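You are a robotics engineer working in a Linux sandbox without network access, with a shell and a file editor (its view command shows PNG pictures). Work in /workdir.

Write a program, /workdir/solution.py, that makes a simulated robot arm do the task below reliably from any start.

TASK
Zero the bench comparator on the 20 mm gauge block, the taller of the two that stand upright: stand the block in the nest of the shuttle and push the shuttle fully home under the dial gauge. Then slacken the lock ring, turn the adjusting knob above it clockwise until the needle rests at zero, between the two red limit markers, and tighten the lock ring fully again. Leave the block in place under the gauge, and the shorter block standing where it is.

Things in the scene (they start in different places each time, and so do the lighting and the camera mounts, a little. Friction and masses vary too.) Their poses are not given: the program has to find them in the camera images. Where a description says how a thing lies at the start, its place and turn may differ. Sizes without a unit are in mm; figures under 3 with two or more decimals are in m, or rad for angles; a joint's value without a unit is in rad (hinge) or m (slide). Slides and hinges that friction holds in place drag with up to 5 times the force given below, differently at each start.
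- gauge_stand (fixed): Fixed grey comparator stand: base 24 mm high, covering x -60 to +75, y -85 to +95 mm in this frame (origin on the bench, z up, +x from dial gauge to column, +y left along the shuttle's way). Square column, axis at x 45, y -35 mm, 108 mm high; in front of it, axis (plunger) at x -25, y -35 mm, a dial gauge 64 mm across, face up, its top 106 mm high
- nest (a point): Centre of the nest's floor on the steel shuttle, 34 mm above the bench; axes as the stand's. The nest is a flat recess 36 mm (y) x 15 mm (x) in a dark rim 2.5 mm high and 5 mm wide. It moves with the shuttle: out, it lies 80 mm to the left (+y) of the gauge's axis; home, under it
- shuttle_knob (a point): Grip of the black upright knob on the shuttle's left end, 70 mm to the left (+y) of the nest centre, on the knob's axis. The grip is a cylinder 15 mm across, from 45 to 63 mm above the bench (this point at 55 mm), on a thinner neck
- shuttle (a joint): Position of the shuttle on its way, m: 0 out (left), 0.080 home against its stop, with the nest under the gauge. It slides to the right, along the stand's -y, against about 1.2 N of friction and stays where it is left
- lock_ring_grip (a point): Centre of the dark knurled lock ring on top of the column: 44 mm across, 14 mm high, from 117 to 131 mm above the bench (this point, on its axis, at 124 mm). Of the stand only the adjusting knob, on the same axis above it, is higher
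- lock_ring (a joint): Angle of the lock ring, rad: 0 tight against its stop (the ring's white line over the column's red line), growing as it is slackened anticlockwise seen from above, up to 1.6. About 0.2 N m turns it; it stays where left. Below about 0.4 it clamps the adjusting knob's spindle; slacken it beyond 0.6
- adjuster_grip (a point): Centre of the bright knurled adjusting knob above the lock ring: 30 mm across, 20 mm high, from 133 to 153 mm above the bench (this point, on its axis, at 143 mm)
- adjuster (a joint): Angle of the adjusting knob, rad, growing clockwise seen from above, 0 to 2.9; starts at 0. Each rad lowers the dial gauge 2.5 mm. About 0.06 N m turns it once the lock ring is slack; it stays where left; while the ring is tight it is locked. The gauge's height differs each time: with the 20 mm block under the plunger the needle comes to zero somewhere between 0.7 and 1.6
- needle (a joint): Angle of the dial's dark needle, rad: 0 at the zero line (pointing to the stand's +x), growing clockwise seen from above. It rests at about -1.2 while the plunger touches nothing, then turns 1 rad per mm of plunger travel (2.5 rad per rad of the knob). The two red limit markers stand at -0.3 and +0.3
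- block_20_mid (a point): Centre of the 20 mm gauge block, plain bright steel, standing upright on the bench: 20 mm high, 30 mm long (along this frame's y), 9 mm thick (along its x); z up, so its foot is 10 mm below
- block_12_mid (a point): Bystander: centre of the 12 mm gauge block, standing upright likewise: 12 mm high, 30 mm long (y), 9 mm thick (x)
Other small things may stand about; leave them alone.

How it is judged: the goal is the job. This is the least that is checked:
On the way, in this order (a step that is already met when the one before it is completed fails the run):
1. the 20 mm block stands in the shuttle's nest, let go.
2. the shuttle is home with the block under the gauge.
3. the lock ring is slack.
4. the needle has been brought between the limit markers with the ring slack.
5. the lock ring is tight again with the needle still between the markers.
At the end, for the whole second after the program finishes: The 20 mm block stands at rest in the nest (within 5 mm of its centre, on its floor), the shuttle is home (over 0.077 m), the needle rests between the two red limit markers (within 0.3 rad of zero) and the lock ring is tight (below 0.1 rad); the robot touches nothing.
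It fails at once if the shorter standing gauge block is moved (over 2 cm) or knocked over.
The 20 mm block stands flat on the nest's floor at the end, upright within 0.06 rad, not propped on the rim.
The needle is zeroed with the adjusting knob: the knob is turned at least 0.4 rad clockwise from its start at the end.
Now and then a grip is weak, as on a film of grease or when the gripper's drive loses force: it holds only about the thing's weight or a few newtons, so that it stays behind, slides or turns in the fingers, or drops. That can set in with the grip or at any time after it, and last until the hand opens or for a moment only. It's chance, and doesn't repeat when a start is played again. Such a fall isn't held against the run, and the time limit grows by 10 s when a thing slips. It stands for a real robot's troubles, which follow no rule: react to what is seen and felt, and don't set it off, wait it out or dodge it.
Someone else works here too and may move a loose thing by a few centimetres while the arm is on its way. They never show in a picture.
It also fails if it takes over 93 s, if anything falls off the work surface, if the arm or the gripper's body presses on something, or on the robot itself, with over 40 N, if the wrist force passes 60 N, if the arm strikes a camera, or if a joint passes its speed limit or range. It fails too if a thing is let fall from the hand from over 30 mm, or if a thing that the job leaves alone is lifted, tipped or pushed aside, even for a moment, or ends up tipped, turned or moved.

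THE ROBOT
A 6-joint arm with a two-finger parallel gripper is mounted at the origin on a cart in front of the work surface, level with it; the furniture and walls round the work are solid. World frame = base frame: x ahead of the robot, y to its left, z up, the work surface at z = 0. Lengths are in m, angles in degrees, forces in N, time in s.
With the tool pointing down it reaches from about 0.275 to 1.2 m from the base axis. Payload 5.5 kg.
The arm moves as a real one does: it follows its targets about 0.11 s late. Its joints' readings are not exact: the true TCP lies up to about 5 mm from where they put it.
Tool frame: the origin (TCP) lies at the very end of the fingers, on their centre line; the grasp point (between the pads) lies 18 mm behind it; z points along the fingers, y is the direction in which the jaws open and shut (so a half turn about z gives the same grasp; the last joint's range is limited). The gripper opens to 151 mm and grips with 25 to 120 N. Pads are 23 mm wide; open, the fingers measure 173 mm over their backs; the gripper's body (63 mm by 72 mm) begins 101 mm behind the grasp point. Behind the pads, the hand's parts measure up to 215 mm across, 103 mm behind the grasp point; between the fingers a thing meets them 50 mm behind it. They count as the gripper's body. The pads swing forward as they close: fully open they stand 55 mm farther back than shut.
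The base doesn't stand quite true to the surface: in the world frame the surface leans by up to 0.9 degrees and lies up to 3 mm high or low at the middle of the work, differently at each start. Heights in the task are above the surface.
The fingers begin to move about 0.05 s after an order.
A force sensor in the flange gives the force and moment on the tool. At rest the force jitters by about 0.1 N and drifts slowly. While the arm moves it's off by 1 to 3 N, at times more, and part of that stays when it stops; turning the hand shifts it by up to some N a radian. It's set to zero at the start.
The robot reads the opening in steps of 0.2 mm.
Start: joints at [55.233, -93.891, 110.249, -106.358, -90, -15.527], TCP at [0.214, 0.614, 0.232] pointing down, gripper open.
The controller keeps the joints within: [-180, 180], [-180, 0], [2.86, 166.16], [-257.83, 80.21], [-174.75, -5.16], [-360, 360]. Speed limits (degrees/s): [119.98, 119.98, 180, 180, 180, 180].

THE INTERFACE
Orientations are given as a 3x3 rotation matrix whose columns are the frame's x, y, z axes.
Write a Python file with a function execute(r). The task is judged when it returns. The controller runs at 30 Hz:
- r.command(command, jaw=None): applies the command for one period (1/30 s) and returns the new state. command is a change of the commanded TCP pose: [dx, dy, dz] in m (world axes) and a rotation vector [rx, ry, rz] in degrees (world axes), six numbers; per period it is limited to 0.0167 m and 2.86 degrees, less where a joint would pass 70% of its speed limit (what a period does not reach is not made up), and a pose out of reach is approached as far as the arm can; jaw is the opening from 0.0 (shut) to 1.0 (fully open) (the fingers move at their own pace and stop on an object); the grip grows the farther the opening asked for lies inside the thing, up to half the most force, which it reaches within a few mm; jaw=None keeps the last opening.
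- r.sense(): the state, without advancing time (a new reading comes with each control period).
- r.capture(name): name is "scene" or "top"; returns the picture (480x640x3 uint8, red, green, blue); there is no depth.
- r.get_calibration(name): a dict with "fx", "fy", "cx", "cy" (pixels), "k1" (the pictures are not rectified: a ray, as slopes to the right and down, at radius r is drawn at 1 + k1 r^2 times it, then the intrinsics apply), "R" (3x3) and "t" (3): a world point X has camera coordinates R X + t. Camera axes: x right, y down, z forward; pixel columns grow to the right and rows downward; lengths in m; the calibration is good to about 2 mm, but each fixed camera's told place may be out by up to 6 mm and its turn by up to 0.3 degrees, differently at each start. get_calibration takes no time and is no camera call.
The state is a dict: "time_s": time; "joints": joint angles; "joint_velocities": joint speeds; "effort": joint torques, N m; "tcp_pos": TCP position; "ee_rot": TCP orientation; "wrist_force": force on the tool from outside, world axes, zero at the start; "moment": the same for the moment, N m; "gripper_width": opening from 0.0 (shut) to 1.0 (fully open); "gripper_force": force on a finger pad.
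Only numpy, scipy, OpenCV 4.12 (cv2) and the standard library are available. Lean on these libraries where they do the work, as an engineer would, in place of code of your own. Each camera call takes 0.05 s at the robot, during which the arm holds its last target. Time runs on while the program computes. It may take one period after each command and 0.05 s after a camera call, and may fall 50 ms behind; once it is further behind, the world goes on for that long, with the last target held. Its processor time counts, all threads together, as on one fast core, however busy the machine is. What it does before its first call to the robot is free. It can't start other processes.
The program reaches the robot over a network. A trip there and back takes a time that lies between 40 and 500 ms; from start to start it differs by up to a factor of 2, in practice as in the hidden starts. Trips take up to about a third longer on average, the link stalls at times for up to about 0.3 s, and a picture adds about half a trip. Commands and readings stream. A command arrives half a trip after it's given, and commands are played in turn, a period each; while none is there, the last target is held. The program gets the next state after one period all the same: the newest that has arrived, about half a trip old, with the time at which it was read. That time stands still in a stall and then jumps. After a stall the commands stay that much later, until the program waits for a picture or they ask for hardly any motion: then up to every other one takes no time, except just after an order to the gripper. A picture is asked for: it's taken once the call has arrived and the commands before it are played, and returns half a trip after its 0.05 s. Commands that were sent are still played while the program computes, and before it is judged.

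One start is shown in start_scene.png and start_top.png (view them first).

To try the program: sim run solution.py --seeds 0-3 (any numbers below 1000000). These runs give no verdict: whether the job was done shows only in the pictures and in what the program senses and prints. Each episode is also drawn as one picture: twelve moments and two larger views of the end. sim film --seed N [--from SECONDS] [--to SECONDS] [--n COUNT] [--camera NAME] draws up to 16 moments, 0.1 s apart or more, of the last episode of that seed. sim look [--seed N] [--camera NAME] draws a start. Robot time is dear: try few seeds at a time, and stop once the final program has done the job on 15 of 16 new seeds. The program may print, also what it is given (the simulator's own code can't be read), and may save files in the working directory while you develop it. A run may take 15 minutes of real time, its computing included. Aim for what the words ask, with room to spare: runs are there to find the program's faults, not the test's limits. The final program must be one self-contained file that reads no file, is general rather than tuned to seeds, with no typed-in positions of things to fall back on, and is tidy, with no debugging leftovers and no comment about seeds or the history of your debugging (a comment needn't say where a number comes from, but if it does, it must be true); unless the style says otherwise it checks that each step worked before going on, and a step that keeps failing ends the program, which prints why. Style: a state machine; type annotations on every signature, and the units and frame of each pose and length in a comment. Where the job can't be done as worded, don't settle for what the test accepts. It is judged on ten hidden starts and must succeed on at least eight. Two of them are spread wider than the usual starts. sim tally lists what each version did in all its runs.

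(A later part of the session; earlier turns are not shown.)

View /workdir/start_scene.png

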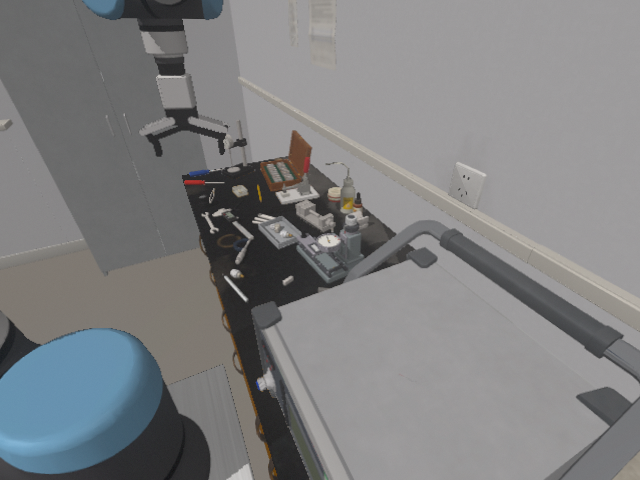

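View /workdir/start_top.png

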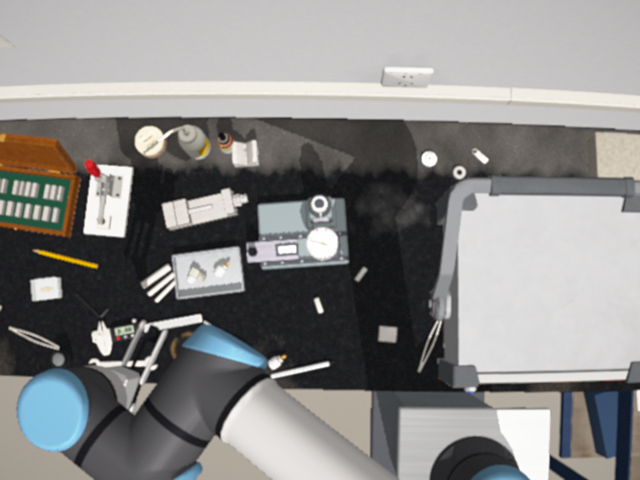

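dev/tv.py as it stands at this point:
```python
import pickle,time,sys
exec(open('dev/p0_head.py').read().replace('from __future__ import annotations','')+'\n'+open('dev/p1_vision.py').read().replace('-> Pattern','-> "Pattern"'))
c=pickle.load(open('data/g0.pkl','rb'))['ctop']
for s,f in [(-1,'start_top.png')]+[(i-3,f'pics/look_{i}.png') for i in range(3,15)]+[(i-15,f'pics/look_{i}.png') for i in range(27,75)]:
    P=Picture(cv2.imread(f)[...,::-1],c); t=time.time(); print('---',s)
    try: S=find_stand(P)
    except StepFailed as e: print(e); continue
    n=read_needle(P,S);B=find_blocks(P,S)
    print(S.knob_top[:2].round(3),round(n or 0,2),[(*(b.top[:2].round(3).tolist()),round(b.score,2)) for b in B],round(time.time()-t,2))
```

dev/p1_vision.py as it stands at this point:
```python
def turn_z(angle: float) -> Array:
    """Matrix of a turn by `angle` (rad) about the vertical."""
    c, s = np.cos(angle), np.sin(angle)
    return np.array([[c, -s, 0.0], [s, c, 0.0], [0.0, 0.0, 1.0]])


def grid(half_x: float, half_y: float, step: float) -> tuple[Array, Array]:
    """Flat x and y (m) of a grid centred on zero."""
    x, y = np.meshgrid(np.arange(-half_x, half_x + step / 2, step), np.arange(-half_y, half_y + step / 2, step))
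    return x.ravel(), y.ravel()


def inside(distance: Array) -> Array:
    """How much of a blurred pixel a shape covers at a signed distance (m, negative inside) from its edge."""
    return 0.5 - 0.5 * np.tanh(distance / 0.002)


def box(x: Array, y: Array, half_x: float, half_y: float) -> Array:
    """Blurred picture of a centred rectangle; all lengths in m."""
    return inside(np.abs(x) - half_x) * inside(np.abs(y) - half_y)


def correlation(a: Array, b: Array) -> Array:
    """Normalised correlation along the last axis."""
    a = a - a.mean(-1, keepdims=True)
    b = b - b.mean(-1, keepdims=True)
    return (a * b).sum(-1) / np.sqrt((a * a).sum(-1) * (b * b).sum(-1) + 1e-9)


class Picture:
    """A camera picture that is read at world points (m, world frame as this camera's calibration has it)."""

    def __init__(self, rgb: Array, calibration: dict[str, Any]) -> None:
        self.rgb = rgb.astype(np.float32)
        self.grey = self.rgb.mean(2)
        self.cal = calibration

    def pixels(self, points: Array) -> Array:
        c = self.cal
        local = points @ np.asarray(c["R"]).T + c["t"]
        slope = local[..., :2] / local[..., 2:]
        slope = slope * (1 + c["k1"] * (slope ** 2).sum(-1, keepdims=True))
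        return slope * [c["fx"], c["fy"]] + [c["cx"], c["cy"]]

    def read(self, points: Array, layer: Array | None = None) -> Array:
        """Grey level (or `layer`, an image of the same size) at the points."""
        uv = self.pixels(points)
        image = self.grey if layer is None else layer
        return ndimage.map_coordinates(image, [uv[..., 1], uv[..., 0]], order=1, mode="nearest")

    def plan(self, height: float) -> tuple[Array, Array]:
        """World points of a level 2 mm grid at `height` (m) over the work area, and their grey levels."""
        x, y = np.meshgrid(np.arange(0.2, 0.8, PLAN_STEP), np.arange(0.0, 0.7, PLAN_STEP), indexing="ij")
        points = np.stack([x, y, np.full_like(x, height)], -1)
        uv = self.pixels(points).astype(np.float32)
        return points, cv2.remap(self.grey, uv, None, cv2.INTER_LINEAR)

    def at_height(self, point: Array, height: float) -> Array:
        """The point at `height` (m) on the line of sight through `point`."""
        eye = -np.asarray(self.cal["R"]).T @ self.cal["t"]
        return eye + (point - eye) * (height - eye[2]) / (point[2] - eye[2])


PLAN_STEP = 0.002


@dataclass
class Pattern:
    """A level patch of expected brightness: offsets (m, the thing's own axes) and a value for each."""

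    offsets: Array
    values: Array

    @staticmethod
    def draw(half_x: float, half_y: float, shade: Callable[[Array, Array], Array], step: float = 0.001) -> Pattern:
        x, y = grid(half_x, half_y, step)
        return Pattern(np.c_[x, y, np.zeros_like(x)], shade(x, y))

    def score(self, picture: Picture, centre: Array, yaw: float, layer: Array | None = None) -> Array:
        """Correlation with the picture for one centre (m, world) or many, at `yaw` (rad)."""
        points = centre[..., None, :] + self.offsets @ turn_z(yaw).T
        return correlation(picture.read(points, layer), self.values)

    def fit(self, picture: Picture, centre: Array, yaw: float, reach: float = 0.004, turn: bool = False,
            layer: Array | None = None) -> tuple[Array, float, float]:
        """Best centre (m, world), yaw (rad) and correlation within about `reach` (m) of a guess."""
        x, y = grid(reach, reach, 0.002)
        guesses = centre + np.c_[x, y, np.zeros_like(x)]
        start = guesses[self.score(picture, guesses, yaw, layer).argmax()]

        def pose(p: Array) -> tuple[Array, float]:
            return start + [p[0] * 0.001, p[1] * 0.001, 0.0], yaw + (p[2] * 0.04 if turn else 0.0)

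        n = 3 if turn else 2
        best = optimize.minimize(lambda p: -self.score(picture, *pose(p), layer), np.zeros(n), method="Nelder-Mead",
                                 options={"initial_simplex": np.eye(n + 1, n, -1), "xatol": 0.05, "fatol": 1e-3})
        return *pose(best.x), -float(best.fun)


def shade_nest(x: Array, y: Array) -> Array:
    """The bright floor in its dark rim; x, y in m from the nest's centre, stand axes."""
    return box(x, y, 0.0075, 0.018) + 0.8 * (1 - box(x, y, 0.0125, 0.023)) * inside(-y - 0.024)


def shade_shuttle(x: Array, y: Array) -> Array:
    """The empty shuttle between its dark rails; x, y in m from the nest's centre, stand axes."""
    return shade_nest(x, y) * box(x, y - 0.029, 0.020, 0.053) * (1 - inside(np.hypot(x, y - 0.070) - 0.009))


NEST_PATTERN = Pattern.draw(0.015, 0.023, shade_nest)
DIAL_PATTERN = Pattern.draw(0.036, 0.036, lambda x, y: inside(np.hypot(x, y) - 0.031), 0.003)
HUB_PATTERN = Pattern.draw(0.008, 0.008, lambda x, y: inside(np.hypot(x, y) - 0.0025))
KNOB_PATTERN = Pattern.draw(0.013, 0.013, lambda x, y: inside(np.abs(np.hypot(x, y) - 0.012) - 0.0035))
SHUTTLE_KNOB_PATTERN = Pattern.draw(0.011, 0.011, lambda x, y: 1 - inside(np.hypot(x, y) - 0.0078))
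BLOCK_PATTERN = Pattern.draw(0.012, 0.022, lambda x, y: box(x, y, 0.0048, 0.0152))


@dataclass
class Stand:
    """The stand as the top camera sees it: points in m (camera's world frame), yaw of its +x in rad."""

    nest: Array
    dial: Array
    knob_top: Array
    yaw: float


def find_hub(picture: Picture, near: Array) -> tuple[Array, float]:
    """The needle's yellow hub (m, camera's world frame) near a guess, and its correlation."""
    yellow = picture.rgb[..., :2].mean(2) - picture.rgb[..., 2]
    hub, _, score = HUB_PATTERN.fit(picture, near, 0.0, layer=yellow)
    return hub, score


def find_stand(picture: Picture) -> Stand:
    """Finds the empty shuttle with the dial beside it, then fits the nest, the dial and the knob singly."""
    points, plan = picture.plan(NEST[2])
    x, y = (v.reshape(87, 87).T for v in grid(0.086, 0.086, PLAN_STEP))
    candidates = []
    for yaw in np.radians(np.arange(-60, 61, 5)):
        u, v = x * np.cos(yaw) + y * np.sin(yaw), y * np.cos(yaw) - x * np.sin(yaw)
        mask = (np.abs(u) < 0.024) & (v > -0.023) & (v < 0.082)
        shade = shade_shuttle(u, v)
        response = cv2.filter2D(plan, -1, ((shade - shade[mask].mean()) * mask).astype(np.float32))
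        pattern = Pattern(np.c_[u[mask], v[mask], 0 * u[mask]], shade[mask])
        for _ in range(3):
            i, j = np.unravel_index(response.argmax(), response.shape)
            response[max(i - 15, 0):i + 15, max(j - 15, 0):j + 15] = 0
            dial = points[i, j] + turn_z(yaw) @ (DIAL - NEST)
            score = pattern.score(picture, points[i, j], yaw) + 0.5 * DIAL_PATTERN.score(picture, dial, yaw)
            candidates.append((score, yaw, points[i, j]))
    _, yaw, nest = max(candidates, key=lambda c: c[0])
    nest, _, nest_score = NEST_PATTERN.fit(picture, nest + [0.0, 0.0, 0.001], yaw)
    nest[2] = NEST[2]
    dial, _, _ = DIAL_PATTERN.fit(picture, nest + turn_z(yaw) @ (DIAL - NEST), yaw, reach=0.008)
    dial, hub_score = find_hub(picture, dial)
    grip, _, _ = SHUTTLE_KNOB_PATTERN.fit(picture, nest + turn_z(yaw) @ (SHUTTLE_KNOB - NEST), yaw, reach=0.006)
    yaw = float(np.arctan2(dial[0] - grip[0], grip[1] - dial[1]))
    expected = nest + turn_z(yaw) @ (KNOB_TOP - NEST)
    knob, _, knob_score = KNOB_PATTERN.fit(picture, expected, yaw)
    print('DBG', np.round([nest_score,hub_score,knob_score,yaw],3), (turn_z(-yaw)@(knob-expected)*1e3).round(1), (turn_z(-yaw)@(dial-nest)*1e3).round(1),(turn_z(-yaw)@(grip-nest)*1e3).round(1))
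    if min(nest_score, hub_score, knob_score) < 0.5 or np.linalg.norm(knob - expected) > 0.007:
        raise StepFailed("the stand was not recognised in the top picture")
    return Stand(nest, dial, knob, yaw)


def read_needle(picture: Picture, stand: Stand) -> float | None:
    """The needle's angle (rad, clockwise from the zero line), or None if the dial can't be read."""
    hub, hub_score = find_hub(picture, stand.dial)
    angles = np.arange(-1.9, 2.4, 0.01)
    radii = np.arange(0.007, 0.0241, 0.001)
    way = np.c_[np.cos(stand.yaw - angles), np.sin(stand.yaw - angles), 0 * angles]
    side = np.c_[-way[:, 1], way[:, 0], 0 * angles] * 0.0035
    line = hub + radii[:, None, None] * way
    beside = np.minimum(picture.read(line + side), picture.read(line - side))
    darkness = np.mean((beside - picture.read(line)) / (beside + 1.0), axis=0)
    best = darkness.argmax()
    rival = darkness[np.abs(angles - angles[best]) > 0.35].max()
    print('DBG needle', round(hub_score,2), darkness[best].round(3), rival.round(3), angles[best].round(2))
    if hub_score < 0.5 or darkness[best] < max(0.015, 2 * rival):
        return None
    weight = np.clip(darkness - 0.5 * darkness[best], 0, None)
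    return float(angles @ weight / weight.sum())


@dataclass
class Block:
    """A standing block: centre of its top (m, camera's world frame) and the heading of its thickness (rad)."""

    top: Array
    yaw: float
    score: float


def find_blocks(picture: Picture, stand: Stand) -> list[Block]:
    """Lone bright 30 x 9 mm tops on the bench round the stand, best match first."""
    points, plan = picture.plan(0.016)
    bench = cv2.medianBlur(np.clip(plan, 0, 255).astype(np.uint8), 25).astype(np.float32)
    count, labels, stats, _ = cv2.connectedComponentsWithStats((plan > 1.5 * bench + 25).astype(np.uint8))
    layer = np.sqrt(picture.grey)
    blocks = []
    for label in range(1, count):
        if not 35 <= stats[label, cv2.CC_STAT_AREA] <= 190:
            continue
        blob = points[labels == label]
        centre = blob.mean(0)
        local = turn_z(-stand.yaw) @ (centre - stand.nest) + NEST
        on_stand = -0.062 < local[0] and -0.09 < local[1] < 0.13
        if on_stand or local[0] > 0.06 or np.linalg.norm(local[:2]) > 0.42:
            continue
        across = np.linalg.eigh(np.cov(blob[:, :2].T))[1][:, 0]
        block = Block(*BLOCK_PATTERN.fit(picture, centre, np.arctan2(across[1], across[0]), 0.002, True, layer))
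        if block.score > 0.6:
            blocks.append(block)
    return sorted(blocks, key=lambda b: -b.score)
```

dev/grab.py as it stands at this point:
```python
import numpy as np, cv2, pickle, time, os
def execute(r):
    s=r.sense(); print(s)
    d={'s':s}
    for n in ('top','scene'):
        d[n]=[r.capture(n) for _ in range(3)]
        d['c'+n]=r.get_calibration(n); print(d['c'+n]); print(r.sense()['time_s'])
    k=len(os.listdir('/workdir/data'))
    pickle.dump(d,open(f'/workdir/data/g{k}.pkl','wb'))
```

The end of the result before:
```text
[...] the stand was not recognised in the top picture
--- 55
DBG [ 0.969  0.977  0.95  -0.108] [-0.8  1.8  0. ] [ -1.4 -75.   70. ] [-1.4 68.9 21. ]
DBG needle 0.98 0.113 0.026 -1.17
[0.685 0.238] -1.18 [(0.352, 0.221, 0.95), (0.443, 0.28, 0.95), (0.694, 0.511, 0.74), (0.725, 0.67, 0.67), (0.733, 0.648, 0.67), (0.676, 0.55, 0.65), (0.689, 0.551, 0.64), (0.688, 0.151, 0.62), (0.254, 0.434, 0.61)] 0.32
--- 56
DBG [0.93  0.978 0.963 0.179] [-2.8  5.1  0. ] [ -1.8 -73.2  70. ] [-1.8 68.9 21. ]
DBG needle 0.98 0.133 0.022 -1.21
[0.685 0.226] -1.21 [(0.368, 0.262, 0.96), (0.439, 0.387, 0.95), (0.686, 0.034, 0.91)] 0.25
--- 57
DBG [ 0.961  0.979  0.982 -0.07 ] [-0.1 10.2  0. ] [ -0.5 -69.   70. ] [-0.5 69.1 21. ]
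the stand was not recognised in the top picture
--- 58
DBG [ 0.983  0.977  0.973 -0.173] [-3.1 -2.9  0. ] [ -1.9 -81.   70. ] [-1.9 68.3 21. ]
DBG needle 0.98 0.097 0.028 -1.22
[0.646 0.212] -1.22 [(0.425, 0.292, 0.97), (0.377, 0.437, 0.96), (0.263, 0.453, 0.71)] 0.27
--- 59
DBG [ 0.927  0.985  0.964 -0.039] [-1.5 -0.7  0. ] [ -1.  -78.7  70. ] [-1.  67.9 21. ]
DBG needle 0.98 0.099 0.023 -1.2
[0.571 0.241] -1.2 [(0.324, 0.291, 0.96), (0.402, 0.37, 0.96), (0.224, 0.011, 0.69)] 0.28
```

```bash
cd /workdir; python3 - <<'E'
s=open('dev/p1_vision.py').read()
a=s.index("    dial, _, _ = DIAL_PATTERN.fit"); b=s.index("def read_needle")
s=s[:a]+'''    dial, _, _ = DIAL_PATTERN.fit(picture, nest + turn_z(yaw) @ (DIAL - NEST + [0.0, 0.008, 0.0]), yaw, reach=0.016)
    dial, hub_score = find_hub(picture, dial)
    grip, _, _ = SHUTTLE_KNOB_PATTERN.fit(picture, nest + turn_z(yaw) @ (SHUTTLE_KNOB - NEST), yaw, reach=0.006)
    yaw = float(np.arctan2(dial[0] - grip[0], grip[1] - dial[1]))
    expected = dial + turn_z(yaw) @ (KNOB_TOP - DIAL)
    knob, _, knob_score = KNOB_PATTERN.fit(picture, expected, yaw)
    print('DBG', np.round([nest_score,hub_score,knob_score,yaw],3), (turn_z(-yaw)@(knob-expected)*1e3).round(1), (turn_z(-yaw)@(dial-nest)*1e3).round(1),(turn_z(-yaw)@(grip-nest)*1e3).round(1))
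    if min(nest_score, hub_score, knob_score) < 0.4 or np.linalg.norm(knob - expected) > 0.007:
        raise StepFailed("the stand was not recognised in the top picture")
    return Stand(nest, dial, knob, yaw)


'''+s[b:]
open('dev/p1_vision.py','w').write(s)
E
cat > dev/p2_arm.py <<'E'
PERIOD = 1 / 30
FULL_OPENING = 0.151
TOOL_DOWN = np.diag([-1.0, 1.0, -1.0])

def pose(position: Array, yaw: float, lean: Array | tuple[float, float] = (0.0, 0.0)) -> Array:
    return np.r_[position, lean, yaw]

def orientation(p: Array) -> Array:
    return Rotation.from_rotvec([p[3], p[4], 0.0]).as_matrix() @ turn_z(p[5] - np.pi / 2) @ TOOL_DOWN

class Arm:
    def __init__(self, r: Any) -> None:
        self.r = r
        self.state = r.sense()
        jaw_axis = np.asarray(self.state["ee_rot"])[:, 1]
        self.target = pose(self.state["tcp_pos"], np.arctan2(jaw_axis[1], jaw_axis[0]))
        self.rotation = np.asarray(self.state["ee_rot"])
        self.opening = FULL_OPENING

    def step(self, target=None, opening=None):
        target = self.target if target is None else target
        rotation = orientation(target)
        turn = Rotation.from_matrix(rotation @ self.rotation.T).as_rotvec(degrees=True)
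        jaw = None if opening is None else float(np.clip(opening / FULL_OPENING, 0, 1))
        self.state = self.r.command(np.r_[target[:3] - self.target[:3], turn], jaw)
        self.target, self.rotation = target.copy(), rotation
        if opening is not None: self.opening = opening

    def wait(self, seconds, opening=None):
        for _ in range(round(seconds / PERIOD)): self.step(opening=opening)

    def move(self, *targets, opening=None, speed=0.4, spin=1.35, blend=7):
        path = [self.target]
        for goal in targets:
            delta = goal - path[-1]
            n = int(np.ceil(max(np.linalg.norm(delta[:3]) / speed, np.linalg.norm(delta[3:]) / spin) / PERIOD))
            path += list(np.linspace(path[-1], goal, n + 1)[1:])
        padded = np.array([path[0]] * (blend - 2) + path + [path[-1]] * (blend - 1))
        for k in range(len(padded) - blend + 1):
            self.step(padded[k:k + blend].mean(0), opening)
E
cat > dev/rec.py <<'E'

import pickle, traceback, os
class Rec:
    def __init__(s,r): s.r=r; s.log=[]; s.pics=[]; s.marks=[]; s.cal={n:r.get_calibration(n) for n in('top','scene')}
    def sense(s): return s.r.sense()
    def get_calibration(s,n): return s.cal[n]
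    def command(s,c,jaw=None):
        st=s.r.command(c,jaw); s.log.append((np.array(c),jaw,st)); return st
    def capture(s,n):
        p=s.r.capture(n); s.pics.append((n,len(s.log),p)); return p
    def mark(s,m): s.marks.append((m,len(s.log)))
_ex=execute
def execute(r):
    rec=Rec(r)
    try: _ex(rec)
    except Exception: traceback.print_exc(); print(traceback.format_exc())
    finally:
        k=len(os.listdir('/workdir/data')); print('saved',k)
        pickle.dump(dict(log=rec.log,pics=rec.pics,marks=rec.marks,cal=rec.cal),open(f'/workdir/data/r{k}.pkl','wb'))
E
cat > dev/e1.py <<'E'
def execute(r):
    a=Arm(r); P=Picture(r.capture('top'),r.get_calibration('top')); S=find_stand(P); B=find_blocks(P,S)
    print(S,B[:2])
    F=lambda: np.array(a.state['wrist_force'])
    def touch(name,dist,v,thr=4):
        a.wait(.5); f0=F(); r.mark(name)
        for i in range(int(dist/v*30)):
            a.step(a.target-[0,0,v/30,0,0,0])
            if F()[2]-f0[2]>thr: break
        a.wait(.5); print(name,a.target[2],a.state['tcp_pos'][2],F()-f0,a.state['gripper_width']*151); r.mark(name+'_end')
        return a.state['tcp_pos'][2]
    up=np.array([0,0,1.]); y=S.yaw-np.pi/2
    a.move(pose(S.knob_top+up*.06,y),pose(S.knob_top+up*.015,y),opening=0)
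    r.mark('hover')
    z=touch('knobtop',.03,.006)
    K=np.r_[S.knob_top[:2],z]
    a.move(pose(K+up*.015,y)); a.wait(.8,.06); r.capture('top'); r.capture('scene')
    a.move(pose(K+up*.015,y,(.35,0))); a.wait(.3); r.capture('top')
    a.move(pose(K+up*.015,y))
    for yy in (y,y+np.pi/2):
        a.move(pose(K+up*.01,yy),pose(K-up*.014,yy),speed=.1); a.wait(.5); f0=F(); r.mark('pinch')
        w=.06
        while w>.02:
            w-=.012/30; a.step(opening=w)
            if np.linalg.norm((F()-f0)[:2])>6: break
        a.wait(.6); r.mark('pinch_end'); print('pinch',w,a.state['gripper_width']*151,F()-f0,a.state['gripper_force']); r.capture('top')
        a.wait(.6,.06); a.move(pose(K+up*.01,yy),speed=.1)
    T=np.array([.43,.19,0]); yy=a.target[5]
    a.move(pose(K+up*.04,yy),pose(T+up*.19,yy),pose(T+up*.012+up*(z-.153),yy),opening=0)
    for w,v in ((0,.006),(.010,.012),(.030,.008),(.050,.008),(.075,.012)):
        a.wait(.5,w); z=touch(f'bench{w}',.03,v); a.move(pose(np.r_[T[:2],z+.003],yy),speed=.1)
        if w==.03: r.capture('scene')
    a.move(pose(T+up*.08,yy)); r.mark('jaw'); a.wait(1.2,0); a.wait(1.2,.06);a.wait(1.,.03); r.mark('jaw_end')
    b=B[0].top
    a.move(pose(b+up*.06,yy)); a.wait(.3); r.capture('top'); r.capture('scene')
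    a.move(pose(b+up*.06,yy,(.4,0))); a.wait(.3); r.capture('top')
E
cat dev/p0_head.py dev/p1_vision.py dev/p2_arm.py dev/e1.py dev/rec.py > dev/x.py; python3 dev/tv.py | grep -c "not recog"; sim run dev/x.py --seeds 0
```

```text
0
seed 0: stopped at 25.56 s: the force at the wrist passed 60 N (25.56 s, 0.29 s of it while the program computed)
  peaks (forces smoothed over 0.04 s; joint_speed as a share of its limit): {'wrist_N': 61.71, 'joint_speed': 0.43}
  printed:
    DBG [ 0.93   0.956  0.982 -0.277] [ 0.7 -1.3  0. ] [ -1.4 -79.3  70. ] [-1.4 68.3 21. ]
    Stand(nest=array([0.59580463, 0.30185001, 0.034     ]), dial=array([0.57268283, 0.22594479, 0.104     ]), knob_top=array([0.64031711, 0.20536818, 0.153     ]), yaw=-0.2774944741473243) [Block(top=array([0.38052115, 0.26550074, 0.016     ]), yaw=np.float64(-1.5390256006826384), score=0.9509563565973751), Block(top=array([0.48824252, 0.32703292, 0.016     ]), yaw=np.float64(-1.1292730709915284), score=0.948758418576308)]
    knobtop 0.15439999999999957 0.15552882752045027 [-12.04811533  -0.94138604  21.2019493 ] 0.0
    pinch 0.032400000000000165 32.530086206896556 [ -7.38720671 -10.91898284   9.1848205 ] 6.4125533401966095
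    pinch 0.025200000000000153 26.555172413793105 [-8.66017823 -0.56447561 12.69198841] 49.24723628908396
    saved 1
seed 0 drawn, picture: /workdir/pics/film_2_0.png
1 run
```

```bash
cd /workdir; cat > dev/show.py <<'E'
import pickle,numpy as np,sys
np.set_printoptions(suppress=True,linewidth=200)
d=pickle.load(open(f'data/r{sys.argv[1]}.pkl','rb')); L=d['log']; print(d['marks'],len(L))
cmd=np.cumsum([l[0][:3] for l in L],0)+L[0][2]['tcp_pos']
for rg in sys.argv[2:]:
    print('--')
    for i in range(*[int(v) for v in rg.split(':')]):
        if i>=len(L): break
        c,j,s=L[i]; R=s['ee_rot']
        print(i,'%.2f'%s['time_s'],(cmd[i]*1e3).round(1),(s['tcp_pos']*1e3).round(1),'yaw %.2f'%np.arctan2(R[1,1],R[0,1]),'F',s['wrist_force'].round(1),'M',s['moment'].round(3),'j',None if j is None else round(j*151,1),'w %.1f g %.1f'%(s['gripper_width']*151,s['gripper_force']))
E
python3 dev/show.py 1; python3 -c "
import pickle,cv2,numpy as np
d=pickle.load(open('data/r1.pkl','rb'));p=[x[2][...,::-1] for x in d['pics']]
cv2.imwrite('/tmp/a.png',np.vstack([np.hstack(p[:3]),np.hstack(p[3:6])]))"
```

View /tmp/a.png

```text
[('hover', 55), ('knobtop', 70), ('knobtop_end', 153), ('pinch', 253), ('pinch_end', 340), ('pinch', 436), ('pinch_end', 541), ('bench0', 642)] 718
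```

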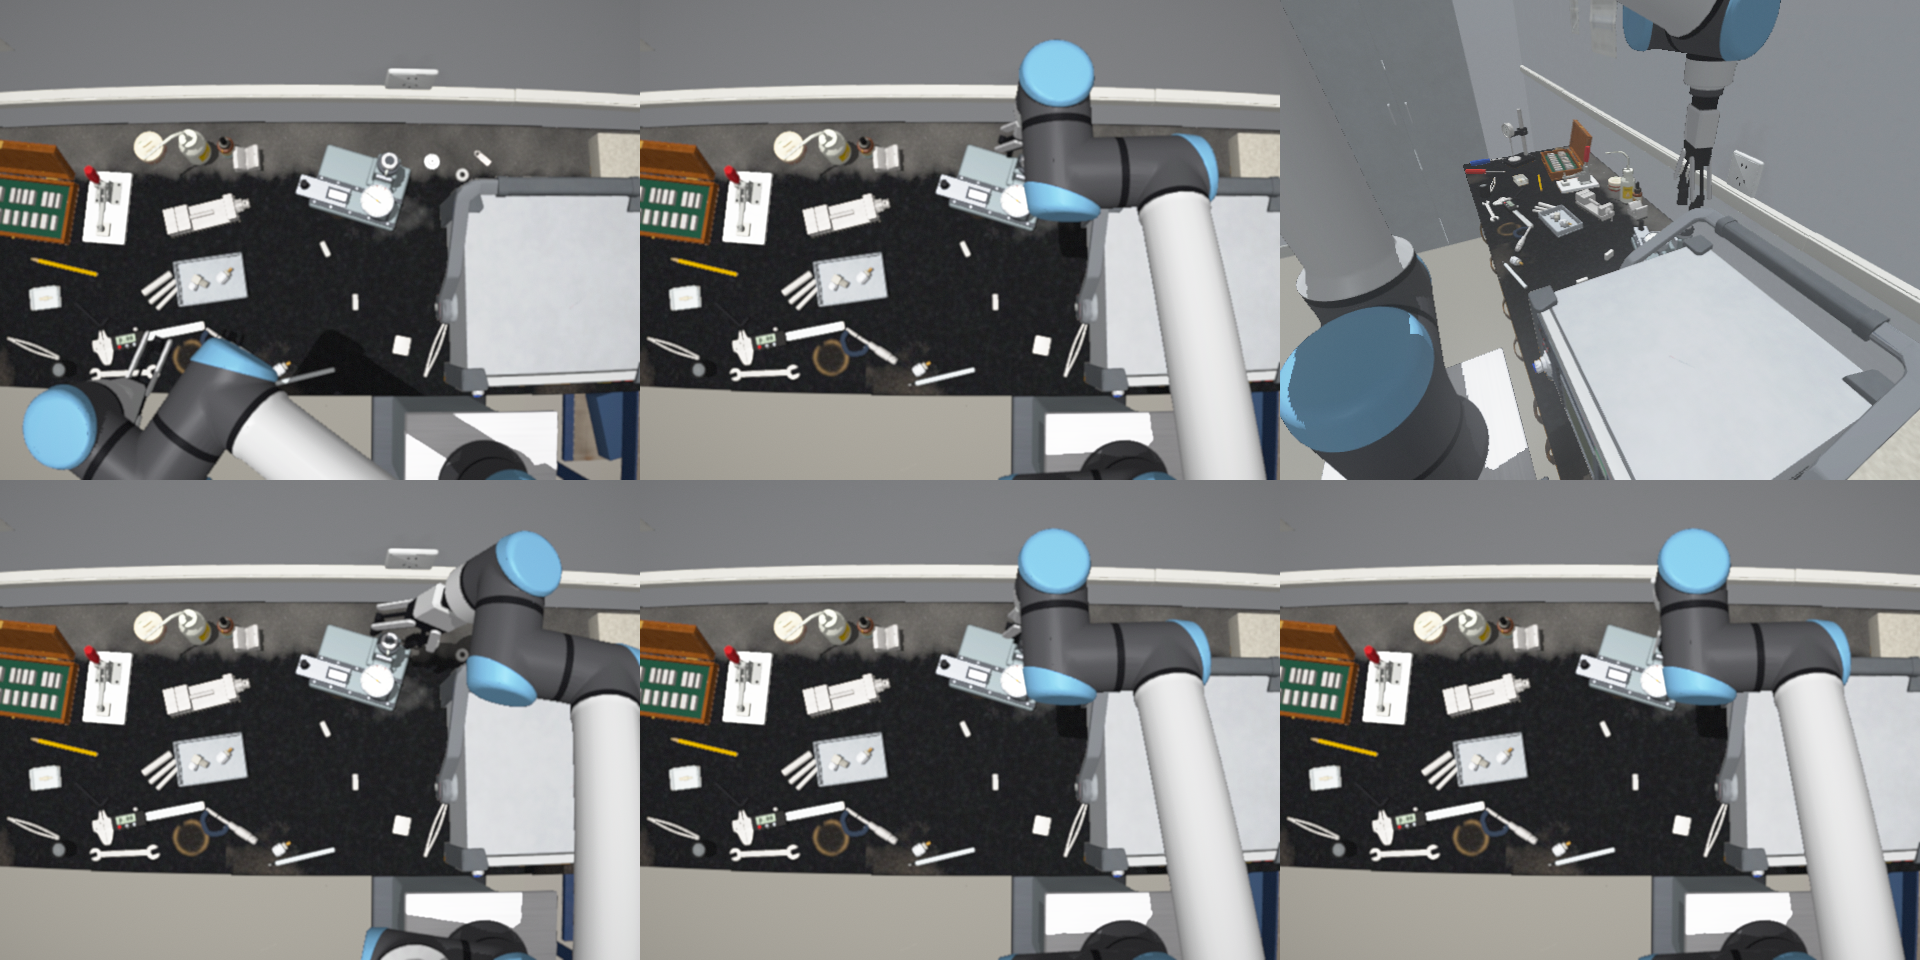

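```bash
cd /workdir; python3 dev/show.py 1 0:70:4 120:153:1 300:340:2 490:541:2 640:690:10 695:718
```

```text
[('hover', 55), ('knobtop', 70), ('knobtop_end', 153), ('pinch', 253), ('pinch_end', 340), ('pinch', 436), ('pinch_end', 541), ('bench0', 642)] 718
--
0 0.47 [215.6 612.4 231.9] [214.2 613.7 232. ] yaw -0.34 F [ 0.  -0.1 -0.2] M [-0.01  -0.006 -0.003] j 0.0 w 150.9 g 0.0
4 0.61 [234.5 594.3 231.1] [214.4 613.5 232. ] yaw -0.34 F [-0.7  0.7  0.4] M [0.124 0.103 0.001] j 0.0 w 149.8 g 0.0
8 0.74 [271.  559.3 229.5] [222.6 605.7 231.7] yaw -0.37 F [-3.8  1.6 -0.1] M [0.345 0.385 0.008] j 0.0 w 134.5 g 0.0
12 0.88 [308.9 523.  227.8] [250.2 579.5 230.4] yaw -0.46 F [-0.3  0.6 -0.9] M [ 0.153  0.127 -0.009] j 0.0 w 112.9 g 0.0
16 1.01 [346.8 486.7 226.1] [287.3 544.1 228.8] yaw -0.59 F [ 2.7  0.2 -1. ] M [-0.014 -0.07  -0.016] j 0.0 w 86.3 g 0.0
20 1.14 [384.6 450.4 224.4] [325.3 507.9 227.2] yaw -0.73 F [ 3.3 -0.2 -0. ] M [-0.018 -0.121 -0.019] j 0.0 w 64.6 g 0.0
24 1.27 [422.5 414.1 222.7] [363.1 471.6 225.5] yaw -0.86 F [ 3.1 -1.8 -0.2] M [-0.057 -0.127 -0.031] j 0.0 w 43.2 g 0.0
28 1.41 [460.4 377.8 221. ] [400.9 435.3 223.8] yaw -1.00 F [ 4.4 -1.3 -0.9] M [-0.092 -0.154 -0.047] j 0.0 w 21.9 g 0.0
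32 1.54 [498.3 341.5 219.3] [438.8 399.1 222.1] yaw -1.13 F [ 5.  -2.3 -0.2] M [-0.145 -0.191 -0.056] j 0.0 w 1.1 g 0.0
36 1.68 [536.2 305.2 217.6] [476.7 362.8 220.3] yaw -1.27 F [ 5.8 -5.4 -0.2] M [-0.177 -0.203 -0.055] j 0.0 w 0.0 g 0.0
40 1.81 [574.  268.9 216. ] [514.5 326.5 218.7] yaw -1.40 F [ 6.  -4.9 -1.1] M [-0.218 -0.226 -0.073] j 0.0 w -0.0 g 0.0
44 1.94 [611.9 232.6 214.3] [552.4 290.2 217. ] yaw -1.54 F [ 8.5 -7.  -0.6] M [-0.24  -0.235 -0.085] j 0.0 w 0.0 g 0.0
48 2.08 [636.3 209.3 197.1] [590.2 253.9 215.4] yaw -1.67 F [ 7.  -8.1 -0.4] M [-0.281 -0.213 -0.087] j 0.0 w -0.0 g 0.0
52 2.21 [640.3 205.4 172.8] [624.  221.9 208.8] yaw -1.79 F [  7.3 -11.3   2.6] M [-0.667 -0.591 -0.104] j 0.0 w 0.0 g 0.0
56 2.34 [640.3 205.4 168. ] [638.8 207.1 186.1] yaw -1.84 F [  9.1 -10.4  -0.7] M [-0.611 -0.513 -0.111] j None w 0.0 g 0.0
60 2.48 [640.3 205.4 168. ] [639.7 205.3 169.6] yaw -1.85 F [ 6.8 -9.8 -2.1] M [-0.384 -0.224 -0.105] j None w 0.0 g 0.0
64 2.61 [640.3 205.4 168. ] [640.2 205.3 167.9] yaw -1.85 F [ 7.4 -9.9 -0.1] M [-0.36  -0.254 -0.11 ] j None w 0.0 g 0.0
68 2.74 [640.3 205.4 168. ] [640.3 205.4 168. ] yaw -1.85 F [ 7.2 -9.9 -0.2] M [-0.356 -0.251 -0.11 ] j None w 0.0 g 0.0
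--
120 4.47 [640.3 205.4 157.8] [640.3 205.4 159.1] yaw -1.85 F [ 7.3 -9.5 -0.2] M [-0.355 -0.241 -0.11 ] j None w 0.0 g 0.0
121 4.51 [640.3 205.4 157.6] [640.3 205.4 158.9] yaw -1.85 F [ 7.2 -9.9 -0. ] M [-0.354 -0.248 -0.112] j None w 0.0 g 0.0
122 4.54 [640.3 205.4 157.4] [640.3 205.4 158.7] yaw -1.85 F [ 7.1 -9.7  0.1] M [-0.347 -0.235 -0.103] j None w 0.0 g 0.0
123 4.58 [640.3 205.4 157.2] [640.3 205.4 158.5] yaw -1.85 F [ 7.1 -9.8 -0.1] M [-0.363 -0.255 -0.12 ] j None w 0.0 g 0.0
124 4.61 [640.3 205.4 157. ] [640.3 205.4 158.3] yaw -1.85 F [ 7.  -9.7  0.1] M [-0.344 -0.23  -0.1  ] j None w -0.0 g 0.0
125 4.64 [640.3 205.4 156.8] [640.3 205.4 158.1] yaw -1.85 F [ 7.2 -9.9  0.1] M [-0.37  -0.23  -0.113] j None w 0.0 g 0.0
126 4.67 [640.3 205.4 156.6] [640.3 205.4 157.9] yaw -1.85 F [ 6.9 -9.8 -0.1] M [-0.346 -0.235 -0.116] j None w -0.0 g 0.0
127 4.71 [640.3 205.4 156.4] [640.3 205.4 157.7] yaw -1.85 F [ 7.  -9.9  0.3] M [-0.351 -0.247 -0.105] j None w 0.0 g 0.0
128 4.74 [640.3 205.4 156.2] [640.3 205.4 157.5] yaw -1.85 F [ 7.  -9.9  0.2] M [-0.356 -0.238 -0.109] j None w 0.0 g 0.0
129 4.78 [640.3 205.4 156. ] [640.3 205.4 157.3] yaw -1.85 F [  6.9 -10.1   0.1] M [-0.359 -0.238 -0.097] j None w 0.0 g 0.0
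130 4.81 [640.3 205.4 155.8] [640.3 205.4 157.1] yaw -1.85 F [  6.9 -10.    0. ] M [-0.362 -0.244 -0.102] j None w 0.0 g 0.0
131 4.84 [640.3 205.4 155.6] [640.3 205.4 156.9] yaw -1.85 F [ 7.  -9.7  0.1] M [-0.345 -0.231 -0.105] j None w 0.0 g 0.0
132 4.88 [640.3 205.4 155.4] [640.3 205.4 156.7] yaw -1.85 F [  7.  -10.   -0.1] M [-0.351 -0.236 -0.109] j None w 0.0 g 0.0
133 4.91 [640.3 205.4 155.2] [640.3 205.4 156.5] yaw -1.85 F [ 7.3 -9.9 -0.1] M [-0.35  -0.238 -0.109] j None w -0.0 g 0.0
134 4.93 [640.3 205.4 155. ] [640.3 205.4 156.3] yaw -1.85 F [ 7.2 -9.5  0. ] M [-0.335 -0.239 -0.109] j None w 0.0 g 0.0
135 4.97 [640.3 205.4 154.8] [640.3 205.4 156.1] yaw -1.85 F [ 7.  -9.9 -0.3] M [-0.344 -0.236 -0.11 ] j None w 0.0 g 0.0
136 5.01 [640.3 205.4 154.6] [640.3 205.4 155.9] yaw -1.85 F [ 7.  -9.9  0.2] M [-0.334 -0.229 -0.113] j None w 0.0 g 0.3
137 5.04 [640.3 205.4 154.4] [640.4 205.4 155.7] yaw -1.85 F [ 4.7 -9.7  5.1] M [-0.211  0.635 -0.094] j None w 0.0 g 2.5
138 5.08 [640.3 205.4 154.4] [640.4 205.4 155.7] yaw -1.85 F [  2.9 -10.    8.6] M [-0.323  1.461 -0.094] j None w 0.0 g 4.4
139 5.11 [640.3 205.4 154.4] [640.4 205.4 155.6] yaw -1.85 F [  0.8 -10.1  12. ] M [-0.363  2.193 -0.088] j None w 0.0 g 5.9
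140 5.14 [640.3 205.4 154.4] [640.5 205.4 155.6] yaw -1.85 F [ -1.  -10.2  14.8] M [-0.458  2.909 -0.073] j None w 0.0 g 7.5
141 5.17 [640.3 205.4 154.4] [640.5 205.4 155.6] yaw -1.85 F [ -2.7 -10.6  18.1] M [-0.521  3.644 -0.073] j None w 0.0 g 9.0
142 5.21 [640.3 205.4 154.4] [640.5 205.5 155.5] yaw -1.85 F [ -4.1 -10.7  20.5] M [-0.58   4.247 -0.083] j None w 0.0 g 10.2
143 5.24 [640.3 205.4 154.4] [640.5 205.5 155.5] yaw -1.85 F [ -4.8 -10.7  21.3] M [-0.638  4.502 -0.082] j None w 0.0 g 10.6
144 5.28 [640.3 205.4 154.4] [640.6 205.5 155.5] yaw -1.85 F [ -4.9 -10.8  21.4] M [-0.656  4.572 -0.064] j None w 0.0 g 10.6
145 5.31 [640.3 205.4 154.4] [640.6 205.5 155.5] yaw -1.85 F [ -4.9 -10.8  21.3] M [-0.654  4.586 -0.065] j None w 0.0 g 10.6
146 5.34 [640.3 205.4 154.4] [640.5 205.5 155.5] yaw -1.85 F [ -4.9 -10.9  21.4] M [-0.674  4.586 -0.077] j None w 0.0 g 10.6
147 5.38 [640.3 205.4 154.4] [640.6 205.5 155.5] yaw -1.85 F [ -4.9 -10.6  21.3] M [-0.648  4.58  -0.081] j None w 0.0 g 10.6
148 5.41 [640.3 205.4 154.4] [640.6 205.5 155.5] yaw -1.85 F [ -4.9 -10.7  21.3] M [-0.65   4.575 -0.076] j None w 0.0 g 10.5
149 5.44 [640.3 205.4 154.4] [640.6 205.5 155.5] yaw -1.85 F [ -5.1 -10.7  21.4] M [-0.666  4.57  -0.085] j None w 0.0 g 10.5
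150 5.47 [640.3 205.4 154.4] [640.6 205.5 155.5] yaw -1.85 F [ -4.9 -10.8  21.2] M [-0.673  4.571 -0.07 ] j None w 0.0 g 10.5
151 5.51 [640.3 205.4 154.4] [640.5 205.5 155.5] yaw -1.85 F [ -4.9 -10.8  21.3] M [-0.67   4.586 -0.067] j None w 0.0 g 10.5
152 5.54 [640.3 205.4 154.4] [640.6 205.5 155.5] yaw -1.85 F [ -4.8 -10.9  21. ] M [-0.672  4.56  -0.081] j None w 0.0 g 10.5
--
300 11.08 [640.3 205.4 141.5] [640.3 205.4 141.5] yaw -1.85 F [  7.2 -10.    0.2] M [-0.353 -0.229 -0.11 ] j 40.8 w 42.9 g 0.0
302 11.15 [640.3 205.4 141.5] [640.3 205.4 141.5] yaw -1.85 F [ 7.2 -9.8  0.2] M [-0.357 -0.243 -0.108] j 40.0 w 42.0 g 0.0
304 11.22 [640.3 205.4 141.5] [640.3 205.4 141.5] yaw -1.85 F [ 7.  -9.7  0. ] M [-0.346 -0.243 -0.111] j 39.2 w 41.4 g 0.0
306 11.28 [640.3 205.4 141.5] [640.3 205.4 141.5] yaw -1.85 F [  7.2 -10.    0.2] M [-0.348 -0.239 -0.11 ] j 38.4 w 40.5 g 0.0
308 11.35 [640.3 205.4 141.5] [640.3 205.4 141.5] yaw -1.85 F [ 7.1 -9.8  0.3] M [-0.354 -0.248 -0.099] j 37.6 w 39.6 g 0.0
310 11.42 [640.3 205.4 141.5] [640.3 205.4 141.5] yaw -1.85 F [  7.1 -10.1   0.4] M [-0.344 -0.241 -0.11 ] j 36.8 w 38.9 g 0.0
312 11.48 [640.3 205.4 141.5] [640.3 205.4 141.5] yaw -1.85 F [ 7.1 -9.8  0.2] M [-0.351 -0.254 -0.107] j 36.0 w 38.1 g 0.0
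314 11.55 [640.3 205.4 141.5] [640.3 205.4 141.5] yaw -1.85 F [ 7.3 -9.7  0.4] M [-0.352 -0.242 -0.102] j 35.2 w 37.2 g 0.0
316 11.62 [640.3 205.4 141.5] [640.3 205.4 141.5] yaw -1.85 F [ 7.  -9.8  0.2] M [-0.347 -0.253 -0.096] j 34.4 w 36.5 g 0.0
318 11.68 [640.3 205.4 141.5] [640.3 205.3 141.5] yaw -1.85 F [  6.3 -11.8   2. ] M [-1.084  0.131 -0.114] j 33.6 w 35.6 g 0.9
320 11.75 [640.3 205.4 141.5] [640.3 205.1 141.6] yaw -1.85 F [  4.6 -14.7   3.9] M [-2.101  0.858 -0.131] j 32.8 w 35.0 g 2.4
322 11.82 [640.3 205.4 141.5] [640.2 204.9 141.6] yaw -1.85 F [  2.7 -17.    5.9] M [-3.114  1.585 -0.127] j None w 34.3 g 3.9
324 11.88 [640.3 205.4 141.5] [640.2 204.7 141.7] yaw -1.85 F [  0.9 -19.5   8. ] M [-4.131  2.273 -0.149] j None w 33.4 g 5.3
326 11.95 [640.3 205.4 141.5] [640.2 204.5 141.7] yaw -1.85 F [ -0.4 -21.9  10. ] M [-5.139  2.993 -0.145] j None w 32.8 g 6.8
328 12.02 [640.3 205.4 141.5] [640.2 204.4 141.8] yaw -1.85 F [ -0.2 -21.    9.3] M [-4.871  2.838 -0.156] j None w 32.5 g 6.5
330 12.08 [640.3 205.4 141.5] [640.2 204.4 141.8] yaw -1.85 F [ -0.3 -21.    9.5] M [-4.852  2.818 -0.143] j None w 32.5 g 6.4
332 12.15 [640.3 205.4 141.5] [640.1 204.4 141.8] yaw -1.85 F [ -0.2 -20.9   9.4] M [-4.86   2.809 -0.145] j None w 32.5 g 6.4
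334 12.22 [640.3 205.4 141.5] [640.2 204.4 141.8] yaw -1.85 F [ -0.4 -20.7   9.3] M [-4.849  2.813 -0.149] j None w 32.5 g 6.4
336 12.28 [640.3 205.4 141.5] [640.1 204.4 141.8] yaw -1.85 F [ -0.2 -21.    9.3] M [-4.851  2.807 -0.146] j None w 32.5 g 6.4
338 12.35 [640.3 205.4 141.5] [640.2 204.4 141.8] yaw -1.85 F [ -0.1 -20.9   9.3] M [-4.827  2.807 -0.15 ] j None w 32.5 g 6.4
--
490 17.64 [640.3 205.4 141.5] [640.3 205.4 141.5] yaw -0.28 F [-0.4  0.1  0.1] M [-0.006  0.015  0.007] j 38.0 w 40.5 g 0.0
492 17.71 [640.3 205.4 141.5] [640.3 205.4 141.5] yaw -0.28 F [-0.6  0.  -0. ] M [-0.014  0.004  0.008] j 37.2 w 39.8 g 0.0
494 17.77 [640.3 205.4 141.5] [640.3 205.4 141.5] yaw -0.28 F [-0.3  0.2  0.1] M [-0.019  0.016 -0.005] j 36.4 w 38.9 g 0.0
496 17.84 [640.3 205.4 141.5] [640.3 205.4 141.5] yaw -0.28 F [-0.5  0.3  0. ] M [-0.015  0.02  -0.008] j 35.6 w 38.1 g 0.0
498 17.91 [640.3 205.4 141.5] [640.3 205.4 141.5] yaw -0.28 F [-0.6  0.2 -0. ] M [-0.014  0.024 -0.009] j 34.8 w 37.4 g 0.0
500 17.98 [640.3 205.4 141.5] [640.3 205.4 141.5] yaw -0.28 F [-0.5  0.3  0.2] M [-0.012  0.01   0.012] j 34.0 w 36.5 g 0.0
502 18.03 [640.3 205.4 141.5] [640.3 205.4 141.5] yaw -0.28 F [-0.4  0.1  0.2] M [-0.     0.02  -0.006] j 33.2 w 35.8 g 0.0
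504 18.11 [640.3 205.4 141.5] [640.3 205.4 141.5] yaw -0.28 F [-0.4  0.2  0. ] M [-0.013  0.025 -0.002] j 32.4 w 35.0 g 0.0
506 18.18 [640.3 205.4 141.5] [640.3 205.4 141.5] yaw -0.28 F [-0.3  0.2  0. ] M [-0.012  0.016  0.009] j 31.6 w 34.1 g 0.0
508 18.24 [640.3 205.4 141.5] [640.3 205.4 141.5] yaw -0.28 F [-0.4  0.1 -0. ] M [-0.001  0.022  0.001] j 30.8 w 33.4 g 0.0
510 18.31 [640.3 205.4 141.5] [640.3 205.4 141.5] yaw -0.28 F [-0.5 -0.   0.3] M [-0.018  0.014 -0.011] j 30.0 w 32.5 g 0.0
512 18.38 [640.3 205.4 141.5] [640.3 205.4 141.5] yaw -0.28 F [-0.6  0.3  0.1] M [-0.009  0.022  0.002] j 29.2 w 31.6 g 0.0
514 18.43 [640.3 205.4 141.5] [640.3 205.4 141.5] yaw -0.28 F [-0.5  0.1  0.1] M [ 0.     0.02  -0.005] j 28.4 w 31.0 g 0.0
516 18.51 [640.3 205.4 141.5] [640.3 205.4 141.5] yaw -0.28 F [-3.6  0.7  3. ] M [0.201 1.264 0.006] j 27.6 w 30.1 g 1.6
518 18.57 [640.3 205.4 141.5] [640.1 205.4 141.6] yaw -0.28 F [-4.9  0.4  6. ] M [0.099 1.81  0.008] j 26.8 w 29.4 g 6.9
520 18.64 [640.3 205.4 141.5] [640.2 205.4 141.6] yaw -0.28 F [-5.9  0.3  7.4] M [0.038 2.15  0.006] j 26.0 w 29.0 g 14.9
522 18.71 [640.3 205.4 141.5] [640.2 205.4 141.7] yaw -0.28 F [-6.6  0.3  9.1] M [-0.014  2.543  0.016] j 25.2 w 28.3 g 23.1
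524 18.77 [640.3 205.4 141.5] [640.2 205.4 141.8] yaw -0.28 F [-7.8 -0.  10.8] M [-0.064  2.965 -0.001] j None w 27.9 g 31.4
526 18.84 [640.3 205.4 141.5] [640.2 205.4 141.9] yaw -0.28 F [-8.9 -0.  12.2] M [-0.121  3.376  0.01 ] j None w 27.2 g 39.8
528 18.91 [640.3 205.4 141.5] [640.2 205.4 142. ] yaw -0.28 F [-9.4 -0.4 14.2] M [-0.185  3.772 -0.006] j None w 26.8 g 48.3
530 18.98 [640.3 205.4 141.5] [640.2 205.4 142. ] yaw -0.28 F [-9.4 -0.5 12.7] M [-0.175  3.638  0.011] j None w 26.6 g 49.2
532 19.04 [640.3 205.4 141.5] [640.2 205.4 142. ] yaw -0.28 F [-9.3 -0.4 12.7] M [-0.178  3.617 -0.008] j None w 26.6 g 49.2
534 19.10 [640.3 205.4 141.5] [640.2 205.4 142. ] yaw -0.28 F [-9.1 -0.4 12.7] M [-0.169  3.615 -0.005] j None w 26.6 g 49.2
536 19.18 [640.3 205.4 141.5] [640.2 205.4 142. ] yaw -0.28 F [-9.2 -0.3 12.8] M [-0.17   3.616  0.001] j None w 26.6 g 49.2
538 19.24 [640.3 205.4 141.5] [640.2 205.4 142. ] yaw -0.28 F [-9.3 -0.3 12.8] M [-0.17   3.618 -0.002] j None w 26.6 g 49.2
540 19.31 [640.3 205.4 141.5] [640.2 205.4 142. ] yaw -0.28 F [-9.1 -0.4 12.7] M [-0.174  3.623  0.001] j None w 26.6 g 49.2
--
640 22.91 [430.  190.   14.5] [430.  190.   14.5] yaw -0.28 F [-0.7  0.6  0.1] M [0.002 0.029 0.004] j None w 0.0 g 0.0
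650 23.24 [430.  190.   12.7] [430. 190.  14.] yaw -0.28 F [-0.9  0.4  0.3] M [0.001 0.036 0.006] j None w 0.0 g 0.0
660 23.57 [430.  190.   10.7] [430. 190.  12.] yaw -0.28 F [-0.4  0.2  0.2] M [-0.009  0.026  0.002] j None w 0.0 g 0.0
670 23.91 [430.  190.    8.7] [430. 190.  10.] yaw -0.28 F [-0.4  0.   0.1] M [-0.001  0.02   0.005] j None w 0.0 g 0.0
680 24.06 [430.  190.    6.7] [430.  190.    9.1] yaw -0.28 F [-0.6  0.2 -0.3] M [-0.008  0.018 -0.006] j None w -0.0 g 0.0
--
695 24.74 [430.  190.    3.7] [430.  190.    6.2] yaw -0.28 F [-1.1  0.1  0.4] M [-0.006  0.044  0.011] j None w 0.0 g 0.0
696 24.77 [430.  190.    3.5] [430. 190.   6.] yaw -0.28 F [-1.   0.4  0.3] M [ 0.004  0.053 -0.001] j None w -0.0 g 0.0
697 24.81 [430.  190.    3.3] [430.  190.    5.8] yaw -0.28 F [-1.1  0.5  0.3] M [-0.003  0.028  0.006] j None w -0.0 g 0.0
698 24.84 [430.  190.    3.1] [430.  190.    5.6] yaw -0.28 F [-0.4  0.5  0.3] M [-0.005  0.031  0.01 ] j None w -0.0 g 0.0
699 24.88 [430.  190.    2.9] [430.  190.    5.4] yaw -0.28 F [-0.9  0.5  0.3] M [-0.008  0.035 -0.01 ] j None w 0.0 g 0.0
700 24.91 [430.  190.    2.7] [430.  190.    5.2] yaw -0.28 F [-1.   0.5  0.3] M [-0.005  0.03  -0.013] j None w 0.0 g 0.0
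701 24.94 [430.  190.    2.5] [430. 190.   5.] yaw -0.28 F [-0.6  0.4 -0. ] M [0.    0.034 0.006] j None w -0.0 g 0.0
702 24.98 [430.  190.    2.3] [430.  190.    4.8] yaw -0.28 F [-0.6  0.1  0.1] M [-0.011  0.033  0.005] j None w 0.0 g 0.0
703 25.01 [430.  190.    2.1] [430.  190.    4.6] yaw -0.28 F [-0.9  0.   0.3] M [-0.018  0.024  0.005] j None w 0.0 g 0.0
704 25.04 [430.  190.    1.9] [430.  190.    4.4] yaw -0.28 F [-0.6 -0.   0.1] M [-0.01   0.026  0.007] j None w 0.0 g 0.0
705 25.07 [430.  190.    1.7] [430.  190.    4.2] yaw -0.28 F [-0.5  0.2  0.2] M [-0.007  0.029  0.012] j None w -0.0 g 0.0
706 25.11 [430.  190.    1.5] [430. 190.   4.] yaw -0.28 F [-0.6  0.3 -0.2] M [-0.01   0.023  0.007] j None w -0.0 g 0.0
707 25.14 [430.  190.    1.3] [430.  190.    3.8] yaw -0.28 F [-0.6  0.   0.2] M [-0.004  0.037 -0.005] j None w -0.0 g 0.0
708 25.18 [430.  190.    1.1] [430.  190.    3.6] yaw -0.28 F [-0.7  0.1  0.1] M [-0.001  0.034 -0.003] j None w 0.0 g 0.0
709 25.21 [430.  190.    0.9] [430.  190.    3.4] yaw -0.28 F [-0.6  0.3  0.3] M [-0.007  0.026  0.005] j None w 0.0 g 0.0
710 25.24 [430.  190.    0.7] [430.  190.    3.2] yaw -0.28 F [-0.6 -0.1  0.3] M [-0.021  0.027  0.002] j None w 0.0 g 0.0
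711 25.27 [430.  190.    0.5] [430. 190.   3.] yaw -0.28 F [-0.7  0.1  0.3] M [-0.012  0.036 -0.002] j None w 0.0 g 0.0
712 25.31 [430.  190.    0.3] [430.  190.    2.8] yaw -0.28 F [-0.6  0.2  0.4] M [-0.006  0.029 -0.005] j None w 0.0 g 0.0
713 25.34 [430.  190.    0.1] [430.  190.    2.7] yaw -0.28 F [-1.   0.4  0.6] M [-0.006  0.031 -0.01 ] j None w 0.0 g 0.3
714 25.37 [430.  190.   -0.1] [430.1 190.    2.6] yaw -0.28 F [-4.5 -1.  10.3] M [-0.416  1.605  0.039] j None w 0.0 g 4.8
715 25.41 [430.  190.   -0.1] [430.2 190.    2.5] yaw -0.28 F [-11.6  -1.5  24.1] M [-0.663  4.504  0.038] j None w 0.0 g 12.0
716 25.44 [430.  190.   -0.1] [430.2 190.    2.4] yaw -0.28 F [-16.2  -2.4  32.9] M [-0.909  6.355  0.069] j None w 0.0 g 16.4
717 25.48 [430.  190.   -0.1] [430.3 189.9   2.4] yaw -0.28 F [-20.6  -3.   41.8] M [-1.142  8.207  0.062] j None w 0.0 g 20.8
```

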